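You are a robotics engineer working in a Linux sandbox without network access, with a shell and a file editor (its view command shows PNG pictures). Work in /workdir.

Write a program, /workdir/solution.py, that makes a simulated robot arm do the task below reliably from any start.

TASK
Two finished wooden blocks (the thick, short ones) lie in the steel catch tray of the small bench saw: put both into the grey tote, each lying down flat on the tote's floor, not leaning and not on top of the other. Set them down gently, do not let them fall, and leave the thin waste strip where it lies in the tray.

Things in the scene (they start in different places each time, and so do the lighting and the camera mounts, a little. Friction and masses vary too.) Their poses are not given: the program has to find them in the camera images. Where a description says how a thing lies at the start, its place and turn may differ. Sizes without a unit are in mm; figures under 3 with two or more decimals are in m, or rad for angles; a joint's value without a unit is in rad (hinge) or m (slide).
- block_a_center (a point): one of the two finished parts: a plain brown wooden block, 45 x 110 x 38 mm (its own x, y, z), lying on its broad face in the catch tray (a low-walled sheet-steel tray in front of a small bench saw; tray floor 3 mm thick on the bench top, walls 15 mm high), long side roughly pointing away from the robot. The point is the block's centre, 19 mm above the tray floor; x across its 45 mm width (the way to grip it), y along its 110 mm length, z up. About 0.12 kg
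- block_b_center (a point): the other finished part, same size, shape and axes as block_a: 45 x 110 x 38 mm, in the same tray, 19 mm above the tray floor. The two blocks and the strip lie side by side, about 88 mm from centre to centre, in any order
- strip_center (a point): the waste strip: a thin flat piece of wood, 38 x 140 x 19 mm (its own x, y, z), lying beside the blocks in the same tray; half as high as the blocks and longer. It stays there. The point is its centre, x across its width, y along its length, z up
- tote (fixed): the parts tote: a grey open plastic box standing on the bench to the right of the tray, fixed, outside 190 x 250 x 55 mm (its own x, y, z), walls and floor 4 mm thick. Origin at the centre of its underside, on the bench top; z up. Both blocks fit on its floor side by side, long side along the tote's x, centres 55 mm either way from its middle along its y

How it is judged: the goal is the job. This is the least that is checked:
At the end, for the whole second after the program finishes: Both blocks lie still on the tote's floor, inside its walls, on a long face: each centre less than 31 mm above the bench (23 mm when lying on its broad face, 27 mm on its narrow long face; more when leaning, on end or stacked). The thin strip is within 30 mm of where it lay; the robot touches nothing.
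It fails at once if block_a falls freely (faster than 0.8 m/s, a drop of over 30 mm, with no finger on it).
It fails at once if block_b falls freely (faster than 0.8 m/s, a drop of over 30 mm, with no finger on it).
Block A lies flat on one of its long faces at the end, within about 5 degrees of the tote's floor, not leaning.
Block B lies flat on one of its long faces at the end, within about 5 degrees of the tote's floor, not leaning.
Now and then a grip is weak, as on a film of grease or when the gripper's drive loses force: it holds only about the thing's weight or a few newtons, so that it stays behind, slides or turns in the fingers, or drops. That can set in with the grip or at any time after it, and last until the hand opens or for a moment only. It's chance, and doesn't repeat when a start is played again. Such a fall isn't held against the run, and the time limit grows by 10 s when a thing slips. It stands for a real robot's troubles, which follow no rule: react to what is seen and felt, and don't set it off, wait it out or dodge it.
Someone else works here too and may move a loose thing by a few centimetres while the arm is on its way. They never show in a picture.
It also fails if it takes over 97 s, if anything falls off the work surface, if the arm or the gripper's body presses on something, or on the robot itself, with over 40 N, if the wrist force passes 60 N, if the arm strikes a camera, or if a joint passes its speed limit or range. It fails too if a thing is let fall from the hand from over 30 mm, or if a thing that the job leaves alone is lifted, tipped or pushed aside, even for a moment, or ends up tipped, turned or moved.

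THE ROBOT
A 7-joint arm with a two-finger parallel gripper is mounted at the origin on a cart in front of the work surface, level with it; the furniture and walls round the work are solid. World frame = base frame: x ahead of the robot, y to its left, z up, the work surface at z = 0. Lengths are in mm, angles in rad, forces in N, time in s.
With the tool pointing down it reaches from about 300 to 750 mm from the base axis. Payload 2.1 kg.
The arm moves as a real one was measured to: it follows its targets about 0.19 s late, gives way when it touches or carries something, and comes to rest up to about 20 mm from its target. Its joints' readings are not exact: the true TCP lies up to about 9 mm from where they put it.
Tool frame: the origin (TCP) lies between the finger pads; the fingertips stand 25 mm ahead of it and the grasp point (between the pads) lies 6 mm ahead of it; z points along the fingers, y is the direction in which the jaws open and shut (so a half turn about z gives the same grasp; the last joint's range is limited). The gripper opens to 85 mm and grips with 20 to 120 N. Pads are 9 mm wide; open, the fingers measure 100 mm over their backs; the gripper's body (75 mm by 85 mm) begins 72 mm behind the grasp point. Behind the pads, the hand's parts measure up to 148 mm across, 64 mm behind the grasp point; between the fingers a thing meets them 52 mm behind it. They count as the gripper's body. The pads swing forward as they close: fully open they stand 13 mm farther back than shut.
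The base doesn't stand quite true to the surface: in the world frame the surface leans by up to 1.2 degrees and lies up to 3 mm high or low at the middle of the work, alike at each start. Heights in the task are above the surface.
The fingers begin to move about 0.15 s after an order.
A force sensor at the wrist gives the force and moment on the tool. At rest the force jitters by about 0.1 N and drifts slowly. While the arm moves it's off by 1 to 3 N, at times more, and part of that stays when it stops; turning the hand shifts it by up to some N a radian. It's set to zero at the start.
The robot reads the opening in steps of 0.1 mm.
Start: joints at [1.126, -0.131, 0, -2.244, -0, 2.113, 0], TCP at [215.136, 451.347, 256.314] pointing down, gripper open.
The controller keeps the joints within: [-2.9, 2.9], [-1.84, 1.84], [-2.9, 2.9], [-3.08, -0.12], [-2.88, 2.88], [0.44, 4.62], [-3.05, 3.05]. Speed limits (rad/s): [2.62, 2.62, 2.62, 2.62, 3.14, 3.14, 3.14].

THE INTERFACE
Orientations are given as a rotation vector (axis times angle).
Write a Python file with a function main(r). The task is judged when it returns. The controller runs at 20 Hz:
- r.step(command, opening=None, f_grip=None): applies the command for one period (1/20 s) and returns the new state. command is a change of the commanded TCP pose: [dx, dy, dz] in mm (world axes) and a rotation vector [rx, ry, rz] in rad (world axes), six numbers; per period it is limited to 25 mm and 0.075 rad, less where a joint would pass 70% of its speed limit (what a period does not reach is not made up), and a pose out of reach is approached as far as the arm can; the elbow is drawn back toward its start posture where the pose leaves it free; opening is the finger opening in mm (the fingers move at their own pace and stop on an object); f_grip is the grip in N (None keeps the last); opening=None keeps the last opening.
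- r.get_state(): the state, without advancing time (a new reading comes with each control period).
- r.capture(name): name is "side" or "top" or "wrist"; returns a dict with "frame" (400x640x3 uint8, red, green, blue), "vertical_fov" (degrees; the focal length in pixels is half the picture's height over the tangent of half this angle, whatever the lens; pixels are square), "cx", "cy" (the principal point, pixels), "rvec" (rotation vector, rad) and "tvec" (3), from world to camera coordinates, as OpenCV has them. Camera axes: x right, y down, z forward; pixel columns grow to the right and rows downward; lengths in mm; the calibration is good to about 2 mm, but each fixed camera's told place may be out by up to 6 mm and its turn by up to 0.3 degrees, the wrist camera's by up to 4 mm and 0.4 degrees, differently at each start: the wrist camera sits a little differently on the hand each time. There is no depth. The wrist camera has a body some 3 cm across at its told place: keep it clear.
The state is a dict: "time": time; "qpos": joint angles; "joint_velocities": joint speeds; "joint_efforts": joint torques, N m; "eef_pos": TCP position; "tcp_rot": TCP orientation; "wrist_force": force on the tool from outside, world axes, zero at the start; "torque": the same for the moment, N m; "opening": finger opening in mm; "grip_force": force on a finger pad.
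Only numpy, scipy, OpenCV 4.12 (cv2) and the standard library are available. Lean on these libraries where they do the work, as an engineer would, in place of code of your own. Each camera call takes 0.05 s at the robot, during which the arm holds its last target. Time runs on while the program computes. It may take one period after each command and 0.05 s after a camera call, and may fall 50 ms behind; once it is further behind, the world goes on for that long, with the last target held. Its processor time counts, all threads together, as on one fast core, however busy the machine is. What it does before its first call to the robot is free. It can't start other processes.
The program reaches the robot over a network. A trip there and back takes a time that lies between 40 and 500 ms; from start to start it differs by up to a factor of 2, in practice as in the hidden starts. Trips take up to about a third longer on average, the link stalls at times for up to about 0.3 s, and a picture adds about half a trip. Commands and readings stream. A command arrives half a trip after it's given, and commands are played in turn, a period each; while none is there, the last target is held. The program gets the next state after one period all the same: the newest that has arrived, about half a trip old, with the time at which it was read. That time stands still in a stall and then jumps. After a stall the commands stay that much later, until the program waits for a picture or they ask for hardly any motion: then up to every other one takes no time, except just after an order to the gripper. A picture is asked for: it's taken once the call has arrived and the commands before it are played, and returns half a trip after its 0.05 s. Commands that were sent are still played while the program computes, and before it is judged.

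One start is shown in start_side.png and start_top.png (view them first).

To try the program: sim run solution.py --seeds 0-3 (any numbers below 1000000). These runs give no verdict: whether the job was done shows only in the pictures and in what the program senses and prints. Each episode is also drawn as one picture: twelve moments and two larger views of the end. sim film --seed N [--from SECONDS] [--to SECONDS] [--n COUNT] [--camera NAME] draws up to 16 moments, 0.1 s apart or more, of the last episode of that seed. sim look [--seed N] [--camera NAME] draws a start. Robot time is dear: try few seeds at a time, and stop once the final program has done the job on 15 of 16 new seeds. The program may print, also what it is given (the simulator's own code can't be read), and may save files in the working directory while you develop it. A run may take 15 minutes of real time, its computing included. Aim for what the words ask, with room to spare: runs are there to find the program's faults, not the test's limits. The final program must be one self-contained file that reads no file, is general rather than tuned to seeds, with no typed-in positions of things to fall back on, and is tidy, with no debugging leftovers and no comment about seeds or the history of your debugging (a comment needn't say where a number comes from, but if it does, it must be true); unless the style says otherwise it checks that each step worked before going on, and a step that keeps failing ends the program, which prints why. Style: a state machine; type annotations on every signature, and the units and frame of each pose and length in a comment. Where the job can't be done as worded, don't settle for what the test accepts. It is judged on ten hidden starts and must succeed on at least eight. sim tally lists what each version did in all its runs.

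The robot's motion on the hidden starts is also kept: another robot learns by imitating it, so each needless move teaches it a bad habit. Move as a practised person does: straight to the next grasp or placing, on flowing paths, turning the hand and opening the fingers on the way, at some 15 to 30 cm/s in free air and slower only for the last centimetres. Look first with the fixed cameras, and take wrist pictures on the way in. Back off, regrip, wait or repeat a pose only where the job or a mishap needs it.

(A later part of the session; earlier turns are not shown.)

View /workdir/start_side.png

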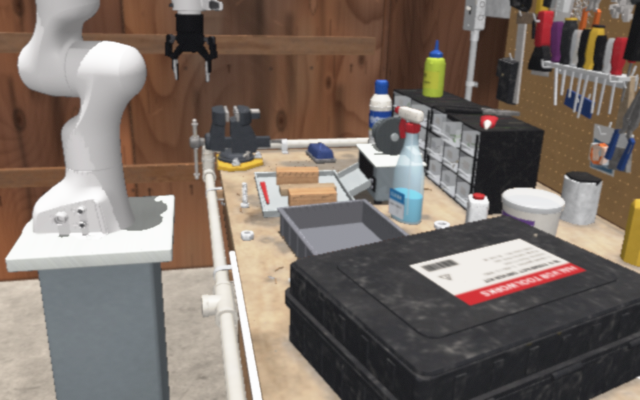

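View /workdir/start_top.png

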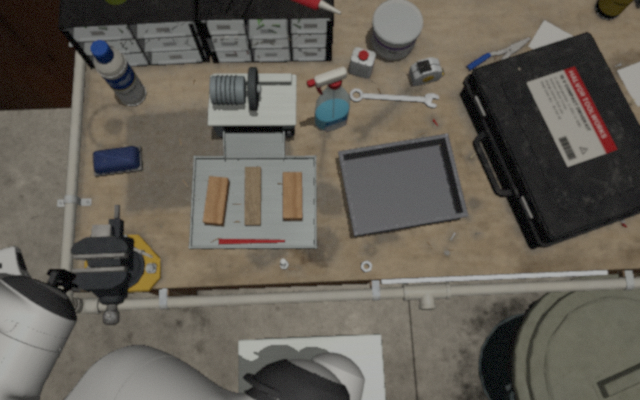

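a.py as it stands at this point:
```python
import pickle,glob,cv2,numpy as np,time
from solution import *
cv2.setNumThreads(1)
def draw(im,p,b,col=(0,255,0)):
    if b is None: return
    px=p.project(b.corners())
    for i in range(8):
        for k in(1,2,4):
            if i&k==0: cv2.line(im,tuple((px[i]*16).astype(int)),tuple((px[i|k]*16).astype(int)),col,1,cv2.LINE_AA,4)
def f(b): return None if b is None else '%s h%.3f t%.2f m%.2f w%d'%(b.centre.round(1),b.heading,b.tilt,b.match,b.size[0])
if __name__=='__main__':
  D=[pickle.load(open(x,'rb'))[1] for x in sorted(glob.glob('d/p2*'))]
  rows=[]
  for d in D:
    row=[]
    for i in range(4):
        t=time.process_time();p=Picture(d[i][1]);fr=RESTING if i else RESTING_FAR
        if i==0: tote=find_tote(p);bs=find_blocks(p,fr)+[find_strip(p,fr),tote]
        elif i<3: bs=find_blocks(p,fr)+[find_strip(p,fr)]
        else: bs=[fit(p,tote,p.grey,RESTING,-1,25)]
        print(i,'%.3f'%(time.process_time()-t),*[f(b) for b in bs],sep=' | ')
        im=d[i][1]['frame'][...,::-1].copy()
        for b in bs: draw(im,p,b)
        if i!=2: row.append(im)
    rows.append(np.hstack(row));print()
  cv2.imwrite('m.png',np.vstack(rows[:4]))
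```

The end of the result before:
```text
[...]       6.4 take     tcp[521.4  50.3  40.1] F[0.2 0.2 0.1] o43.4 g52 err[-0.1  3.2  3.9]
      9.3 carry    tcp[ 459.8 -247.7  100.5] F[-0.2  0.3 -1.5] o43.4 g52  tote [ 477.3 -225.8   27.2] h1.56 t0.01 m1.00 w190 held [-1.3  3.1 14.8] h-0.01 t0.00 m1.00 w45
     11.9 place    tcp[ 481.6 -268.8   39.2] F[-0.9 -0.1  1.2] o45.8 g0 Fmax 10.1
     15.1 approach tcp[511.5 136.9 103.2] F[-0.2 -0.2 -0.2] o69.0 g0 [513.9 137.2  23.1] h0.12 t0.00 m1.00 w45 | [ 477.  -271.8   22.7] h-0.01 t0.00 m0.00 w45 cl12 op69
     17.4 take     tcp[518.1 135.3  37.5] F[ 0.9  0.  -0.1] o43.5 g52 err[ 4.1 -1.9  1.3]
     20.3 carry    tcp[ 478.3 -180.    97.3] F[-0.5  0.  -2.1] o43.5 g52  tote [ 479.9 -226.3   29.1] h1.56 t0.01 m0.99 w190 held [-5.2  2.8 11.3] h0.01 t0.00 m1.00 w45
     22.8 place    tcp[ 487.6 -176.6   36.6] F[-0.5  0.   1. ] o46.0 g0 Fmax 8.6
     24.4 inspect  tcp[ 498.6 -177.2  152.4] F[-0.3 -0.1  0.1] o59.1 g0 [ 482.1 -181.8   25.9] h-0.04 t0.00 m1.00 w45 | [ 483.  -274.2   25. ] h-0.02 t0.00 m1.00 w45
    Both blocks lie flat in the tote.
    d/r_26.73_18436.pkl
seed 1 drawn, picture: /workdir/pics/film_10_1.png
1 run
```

View /workdir/pics/film_10_1.png

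```bash
cd /workdir; cat > v.py <<'E'
from a import *
import sys
log,caps,ev=pickle.load(open(sys.argv[1],'rb'))
ims=[]
for i,(n,c,s,nm) in enumerate(caps):
    p=Picture(c);im=c['frame'][...,::-1].copy()
    if n=='wrist':
        p.hide_hand(s['opening']);im[p.visible<.5]//=2;im[p.visible<.5,0]+=60
    e=[e for e in ev if e[0]==i]
    if e:
        class B:
            def __init__(s,c):s.c=c
            def corners(s):return s.c
        for k,cs in enumerate(e[0][2]):
            if k==0 and e[0][3]: h=e[0][3];draw(im,p,Box(h[0],Rotation.from_rotvec(h[1]),h[2]).carried_by(p.tool),(0,255,255))
            else: draw(im,p,B(cs))
    cv2.putText(im,'%s %.1f'%(nm,s['time']),(5,20),0,.7,(255,255,255),2);ims.append(im)
while len(ims)%3: ims.append(0*im)
cv2.imwrite('m.png',np.vstack([np.hstack(ims[i:i+3]) for i in range(0,len(ims),3)]))
if len(sys.argv)>2:
    for nm,t,o,s in log[::2]:
        if float(sys.argv[2])<s['time']<float(sys.argv[3]): print('%.2f'%s['time'],nm,t.round(1),s['eef_pos'].round(1),s['wrist_force'].round(1),o,round(s['opening'],1),round(s['grip_force']))
E
python3 v.py d/r_26.73_18436.pkl 4 13
```

View /workdir/m.png

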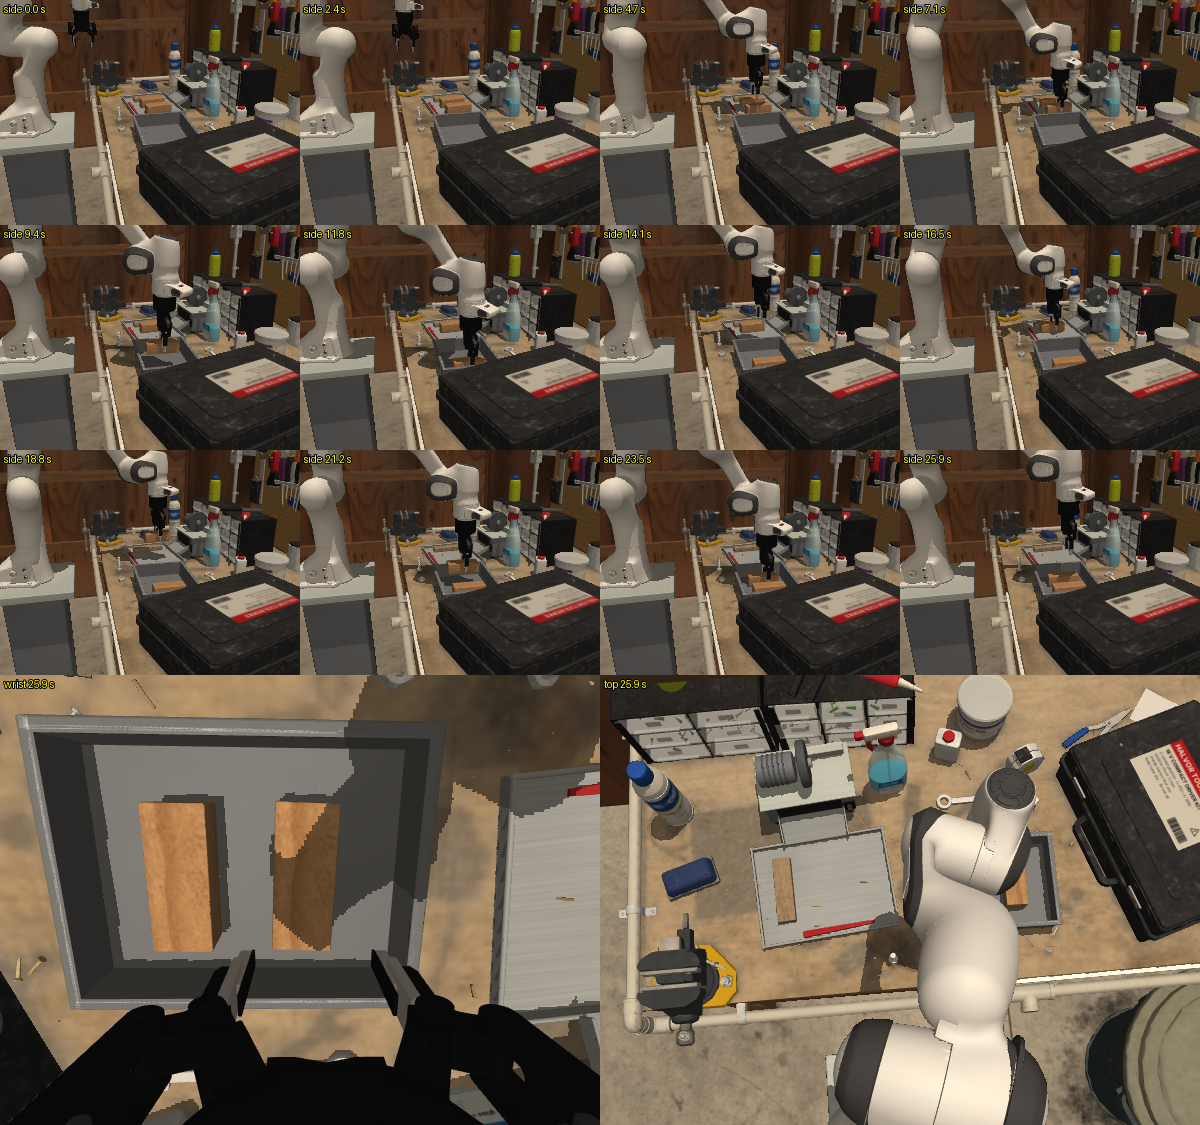

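```text
4.30 take [505.2  54.5  95.6] [502.   56.6  96. ] [-0.4  0.1  0.2] 69.00870172504521 69.0 0
4.39 take [513.   50.9  90.8] [502.2  56.4  96.1] [-0.6  0.   0.2] 69.00870172504521 69.0 0
4.45 take [519.9  47.8  81.9] [502.3  56.3  96.1] [-0.6 -0.   0.1] 69.00870172504521 69.0 0
4.55 take [521.4  47.1  70.6] [502.3  56.2  96.1] [-0.5 -0.  -0. ] 69.00870172504521 69.0 0
4.73 take [521.4  47.1  58.7] [502.3  56.3  96.1] [-0.5 -0.  -0. ] 69.00870172504521 69.0 0
4.82 take [521.4  47.1  47.9] [502.4  56.3  96.2] [-0.7  0.2 -0.1] 69.00870172504521 69.0 0
4.92 take [521.4  47.1  39.8] [504.   56.4  96.8] [-1.   0.6 -0.2] 69.00870172504521 69.0 0
4.98 take [521.4  47.1  36.2] [506.5  55.7  97.3] [-1.3 -0.1  1.1] 69.00870172504521 69.0 0
5.08 take [521.4  47.1  36.2] [511.9  52.8  95.4] [-1.   0.5  0.9] 69.00870172504521 69.0 0
5.17 take [521.4  47.1  36.2] [516.2  49.2  89.3] [-0.3 -0.9  1.1] 69.00870172504521 69.0 0
5.28 take [521.4  47.1  36.2] [518.2  46.7  78.2] [ 0.1 -0.9  0. ] 69.00870172504521 69.0 0
5.42 take [521.4  47.1  36.2] [518.   46.9  58.5] [-0.5 -0.4 -1. ] 69.00870172504521 69.0 0
5.53 take [521.4  47.1  36.2] [517.5  47.9  47.5] [-0.  0.  0.] 69.00870172504521 69.0 0
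5.62 take [521.4  47.1  36.2] [517.5  48.2  40.8] [-0.8  0.4 -0.5] 0.0 69.0 0
5.73 take [521.4  47.1  36.2] [518.2  48.5  38.5] [-0.6  0.3 -0.2] 0.0 69.0 0
5.83 take [521.4  47.1  36.2] [519.3  48.8  38.9] [-0.4 -0.1  0.1] 0.0 69.0 0
5.86 take [521.4  47.1  36.2] [519.7  48.8  39. ] [-0.4 -0.2  0.1] 0.0 69.0 0
5.93 take [521.4  47.1  36.2] [520.4  48.9  39.4] [-0.5  0.  -0. ] 0.0 69.0 0
6.03 take [521.4  47.1  36.2] [520.8  49.1  39.5] [-0.6 -0.2  0.3] 0.0 69.0 0
6.09 take [521.4  47.1  36.2] [520.8  49.2  39.4] [-0.5  0.1  0.1] 0.0 69.0 0
6.19 take [521.4  47.1  36.2] [520.7  49.6  39.3] [-0.6  0.2 -0.2] 0.0 66.6 0
6.42 carry [521.4  47.1  37.4] [522.3  50.5  41. ] [ 0.2  0.2 -0.4] 0.0 43.4 52
6.52 carry [521.4  47.1  45.9] [522.1  50.8  40.5] [-0.3 -0.2 -1.2] 0.0 43.4 52
6.63 carry [521.4  47.1  60.3] [521.7  51.   39.8] [-0.5 -0.2  0.7] 0.0 43.4 53
6.73 carry [521.4  47.1  77.9] [521.8  51.   39.8] [-1.2 -0.3  2.8] 0.0 43.4 53
6.80 carry [521.2  45.9  95.9] [521.9  51.   39.8] [-1.3 -0.   2.5] 0.0 43.4 53
6.90 carry [519.8  38.3 111.6] [522.   51.   39.8] [-1.2 -0.1  2.7] 0.0 43.4 53
7.03 carry [517.2  24.6 122.2] [522.2  51.   39.9] [-0.9  0.1  1.3] 0.0 43.4 53
7.12 carry [513.6   5.8 125.3] [522.8  50.8  40.3] [-0.8  0.4 -1.4] 0.0 43.4 52
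7.22 carry [509.2 -17.1 125.3] [525.   50.5  43.8] [-0.7 -0.5 -3.2] 0.0 43.4 52
7.33 carry [504.2 -43.1 125.3] [527.3  50.7  53.5] [-1.1 -0.8 -2.3] 0.0 43.4 52
7.42 carry [498.9 -71.2 125.3] [529.1  51.   69.5] [-0.3  0.3 -1.9] 0.0 43.4 52
7.53 carry [ 493.3 -100.5  125.3] [530.2  49.1  90.5] [-0.3  0.5 -1.3] 0.0 43.4 52
7.63 carry [ 487.7 -129.8  125.3] [530.1  41.8 108.5] [-1.2  0.8 -0.6] 0.0 43.4 52
7.72 carry [ 482.3 -158.3  125.3] [529.8  30.7 119.6] [0.2 1.1 0.5] 0.0 43.4 52
7.82 carry [ 477.2 -184.8  125.3] [527.4  11.2 125.7] [-1.4  1.5  1.7] 0.0 43.4 52
7.92 carry [ 472.7 -208.5  125.3] [521.8 -16.1 125.3] [-0.6 -0.1  0.1] 0.0 43.4 52
8.03 carry [ 468.9 -228.3  125.3] [515.3 -44.9 122.9] [-0.9  2.4 -0.7] 0.0 43.4 52
8.07 carry [ 466.1 -243.1  123.9] [512.5 -57.5 122. ] [-2.   2.4 -1.7] 0.0 43.4 52
8.17 carry [ 464.4 -252.1  116.5] [506.2 -88.1 120.8] [ 0.1 -0.5 -1.7] 0.0 43.4 52
8.32 carry [ 463.9 -254.3  107.1] [ 496.1 -133.2  120.9] [-1.4 -1.3 -1.1] 0.0 43.4 52
8.42 carry [ 463.9 -254.3  100.8] [ 489.  -157.7  121.1] [-0.2 -0.4  0.1] 0.0 43.4 52
9.33 place [ 460.5 -248.6  100.5] [ 460.2 -247.3  100.2] [-0.5  0.2 -1.4] 0.0 43.4 52
9.39 place [ 465.4 -254.1   96.8] [ 460.8 -247.3  100.5] [-0.8  0.2 -1.3] 0.0 43.4 52
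9.49 place [ 472.  -261.6   88.6] [ 461.5 -247.8  101.1] [-0.5  0.1 -1.4] 0.0 43.4 52
9.59 place [ 477.2 -267.5   77.7] [ 461.9 -248.2  101.5] [-0.5  0.2 -1. ] 0.0 43.4 52
9.69 place [ 478.3 -268.7   65.8] [ 461.9 -248.3  101.5] [-0.4  0.1 -1.1] 0.0 43.4 52
9.80 place [ 478.3 -268.7   54.5] [ 461.9 -248.4  101.5] [-0.6  0.1 -1. ] 0.0 43.4 52
9.93 place [ 478.3 -268.7   45.7] [ 463.1 -249.5  101.8] [-1.1  0.6 -1.2] 0.0 43.4 52
10.03 place [ 478.3 -268.7   40.9] [ 466.8 -253.6  100.3] [-0.5  0.3 -0.6] 0.0 43.4 52
10.13 place [ 478.3 -268.7   39.7] [ 472.  -260.1   94.5] [ 0.2 -0.2 -0.1] 0.0 43.4 52
10.23 place [ 478.3 -268.7   37.9] [ 475.9 -265.4   84.4] [ 0.1 -0.5  0.5] 0.0 43.4 52
10.30 place [ 478.3 -268.7   36.1] [ 477.  -267.4   76.4] [ 1.2 -1.3 -0.9] 0.0 43.4 52
10.40 place [ 478.3 -268.7   34.3] [ 477.9 -268.4   64.5] [ 0.1 -0.3 -1.5] 0.0 43.4 52
10.51 place [ 478.3 -268.7   32.5] [ 478.2 -268.1   52.9] [ 0.3 -0.8 -1.8] 0.0 43.4 52
10.61 place [ 478.3 -268.7   30.7] [ 478.2 -267.6   44.9] [ 0.2 -0.  -2.1] 0.0 43.4 52
10.72 place [ 478.3 -268.7   28.9] [ 478.4 -267.6   40.7] [-0.7 -0.1 -1.4] 0.0 43.4 52
10.81 place [ 478.3 -268.7   27.1] [ 479.  -267.8   39.9] [-0.6  0.1 -1.3] 0.0 43.4 52
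10.89 place [ 478.3 -268.7   25.3] [ 479.6 -267.9   39.8] [-0.4  0.1 -1. ] 0.0 43.4 52
10.99 place [ 478.3 -268.7   23.5] [ 479.9 -267.8   39.7] [-0.6 -0.1  0.3] 0.0 43.4 52
11.09 place [ 478.3 -268.7   21.7] [ 479.9 -267.9   39.5] [-1.1 -0.2  1.4] 0.0 43.4 53
11.21 place [ 478.3 -268.7   19.9] [ 480.  -268.    39.3] [-1.4  0.   2.9] 0.0 43.4 53
11.31 place [ 478.3 -268.7   23.9] [ 480.1 -268.1   39.3] [-1.9  0.3  4.5] 59.0 43.4 53
11.39 place [ 478.3 -268.7   32.1] [ 480.3 -268.2   39.3] [-1.9  0.2  5.5] 59.0 43.4 53
11.49 place [ 478.3 -268.7   38.5] [ 480.6 -268.3   39.3] [-2.2  0.1  6.6] 59.0 43.4 53
11.62 place [ 478.3 -268.7   39.3] [ 481.  -268.5   39.3] [-2.6  0.1  7.9] 59.0 43.4 53
11.72 place [ 478.3 -268.7   39.3] [ 481.2 -268.6   39.3] [-2.7 -0.1  8.6] 59.0 43.4 53
11.80 place [ 478.3 -268.7   39.3] [ 481.4 -268.7   39.3] [-3.   0.3  9.5] 59.0 43.4 54
11.90 place [ 478.3 -268.7   39.3] [ 481.6 -268.8   39.2] [-0.9 -0.1  1.2] 59.0 45.8 0
12.03 approach [ 478.3 -268.7   43.9] [ 481.7 -267.2   36. ] [-0.2 -0.1 -0.4] 59.0 58.9 0
12.12 approach [ 478.3 -268.7   55.6] [ 482.5 -266.7   36.1] [-0.3  0.3 -0.6] 59.0 59.1 0
12.22 approach [ 478.3 -268.4   71.8] [ 484.5 -267.4   37.5] [-0.1  0.1  0.5] 59.0 59.1 0
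12.29 approach [ 478.7 -263.8   89.6] [ 485.6 -268.1   38.3] [-0.3  0.   0.4] 59.0 59.1 0
12.39 approach [ 479.5 -254.   106.2] [ 486.1 -268.7   38.7] [-0.3 -0.1  0. ] 59.0 59.1 0
12.53 approach [ 480.6 -239.8  118.9] [ 486.  -269.    38.7] [-0.7  0.   0.2] 59.0 59.1 0
12.62 approach [ 482.1 -221.6  124.9] [ 486.2 -269.3   39. ] [-0.7  0.1 -0.3] 59.0 59.1 0
12.65 approach [ 483.9 -200.   125. ] [ 486.4 -269.5   39.3] [-0.6  0.2 -0.1] 59.0 59.1 0
12.75 approach [ 485.9 -175.7  125. ] [ 488.2 -270.7   43.5] [-1.1 -0.6 -0.2] 59.0 59.1 0
12.90 approach [ 488.  -149.1  125. ] [ 490.7 -271.1   60.7] [ 1.1 -0.1 -0.7] 59.0 59.1 0
```

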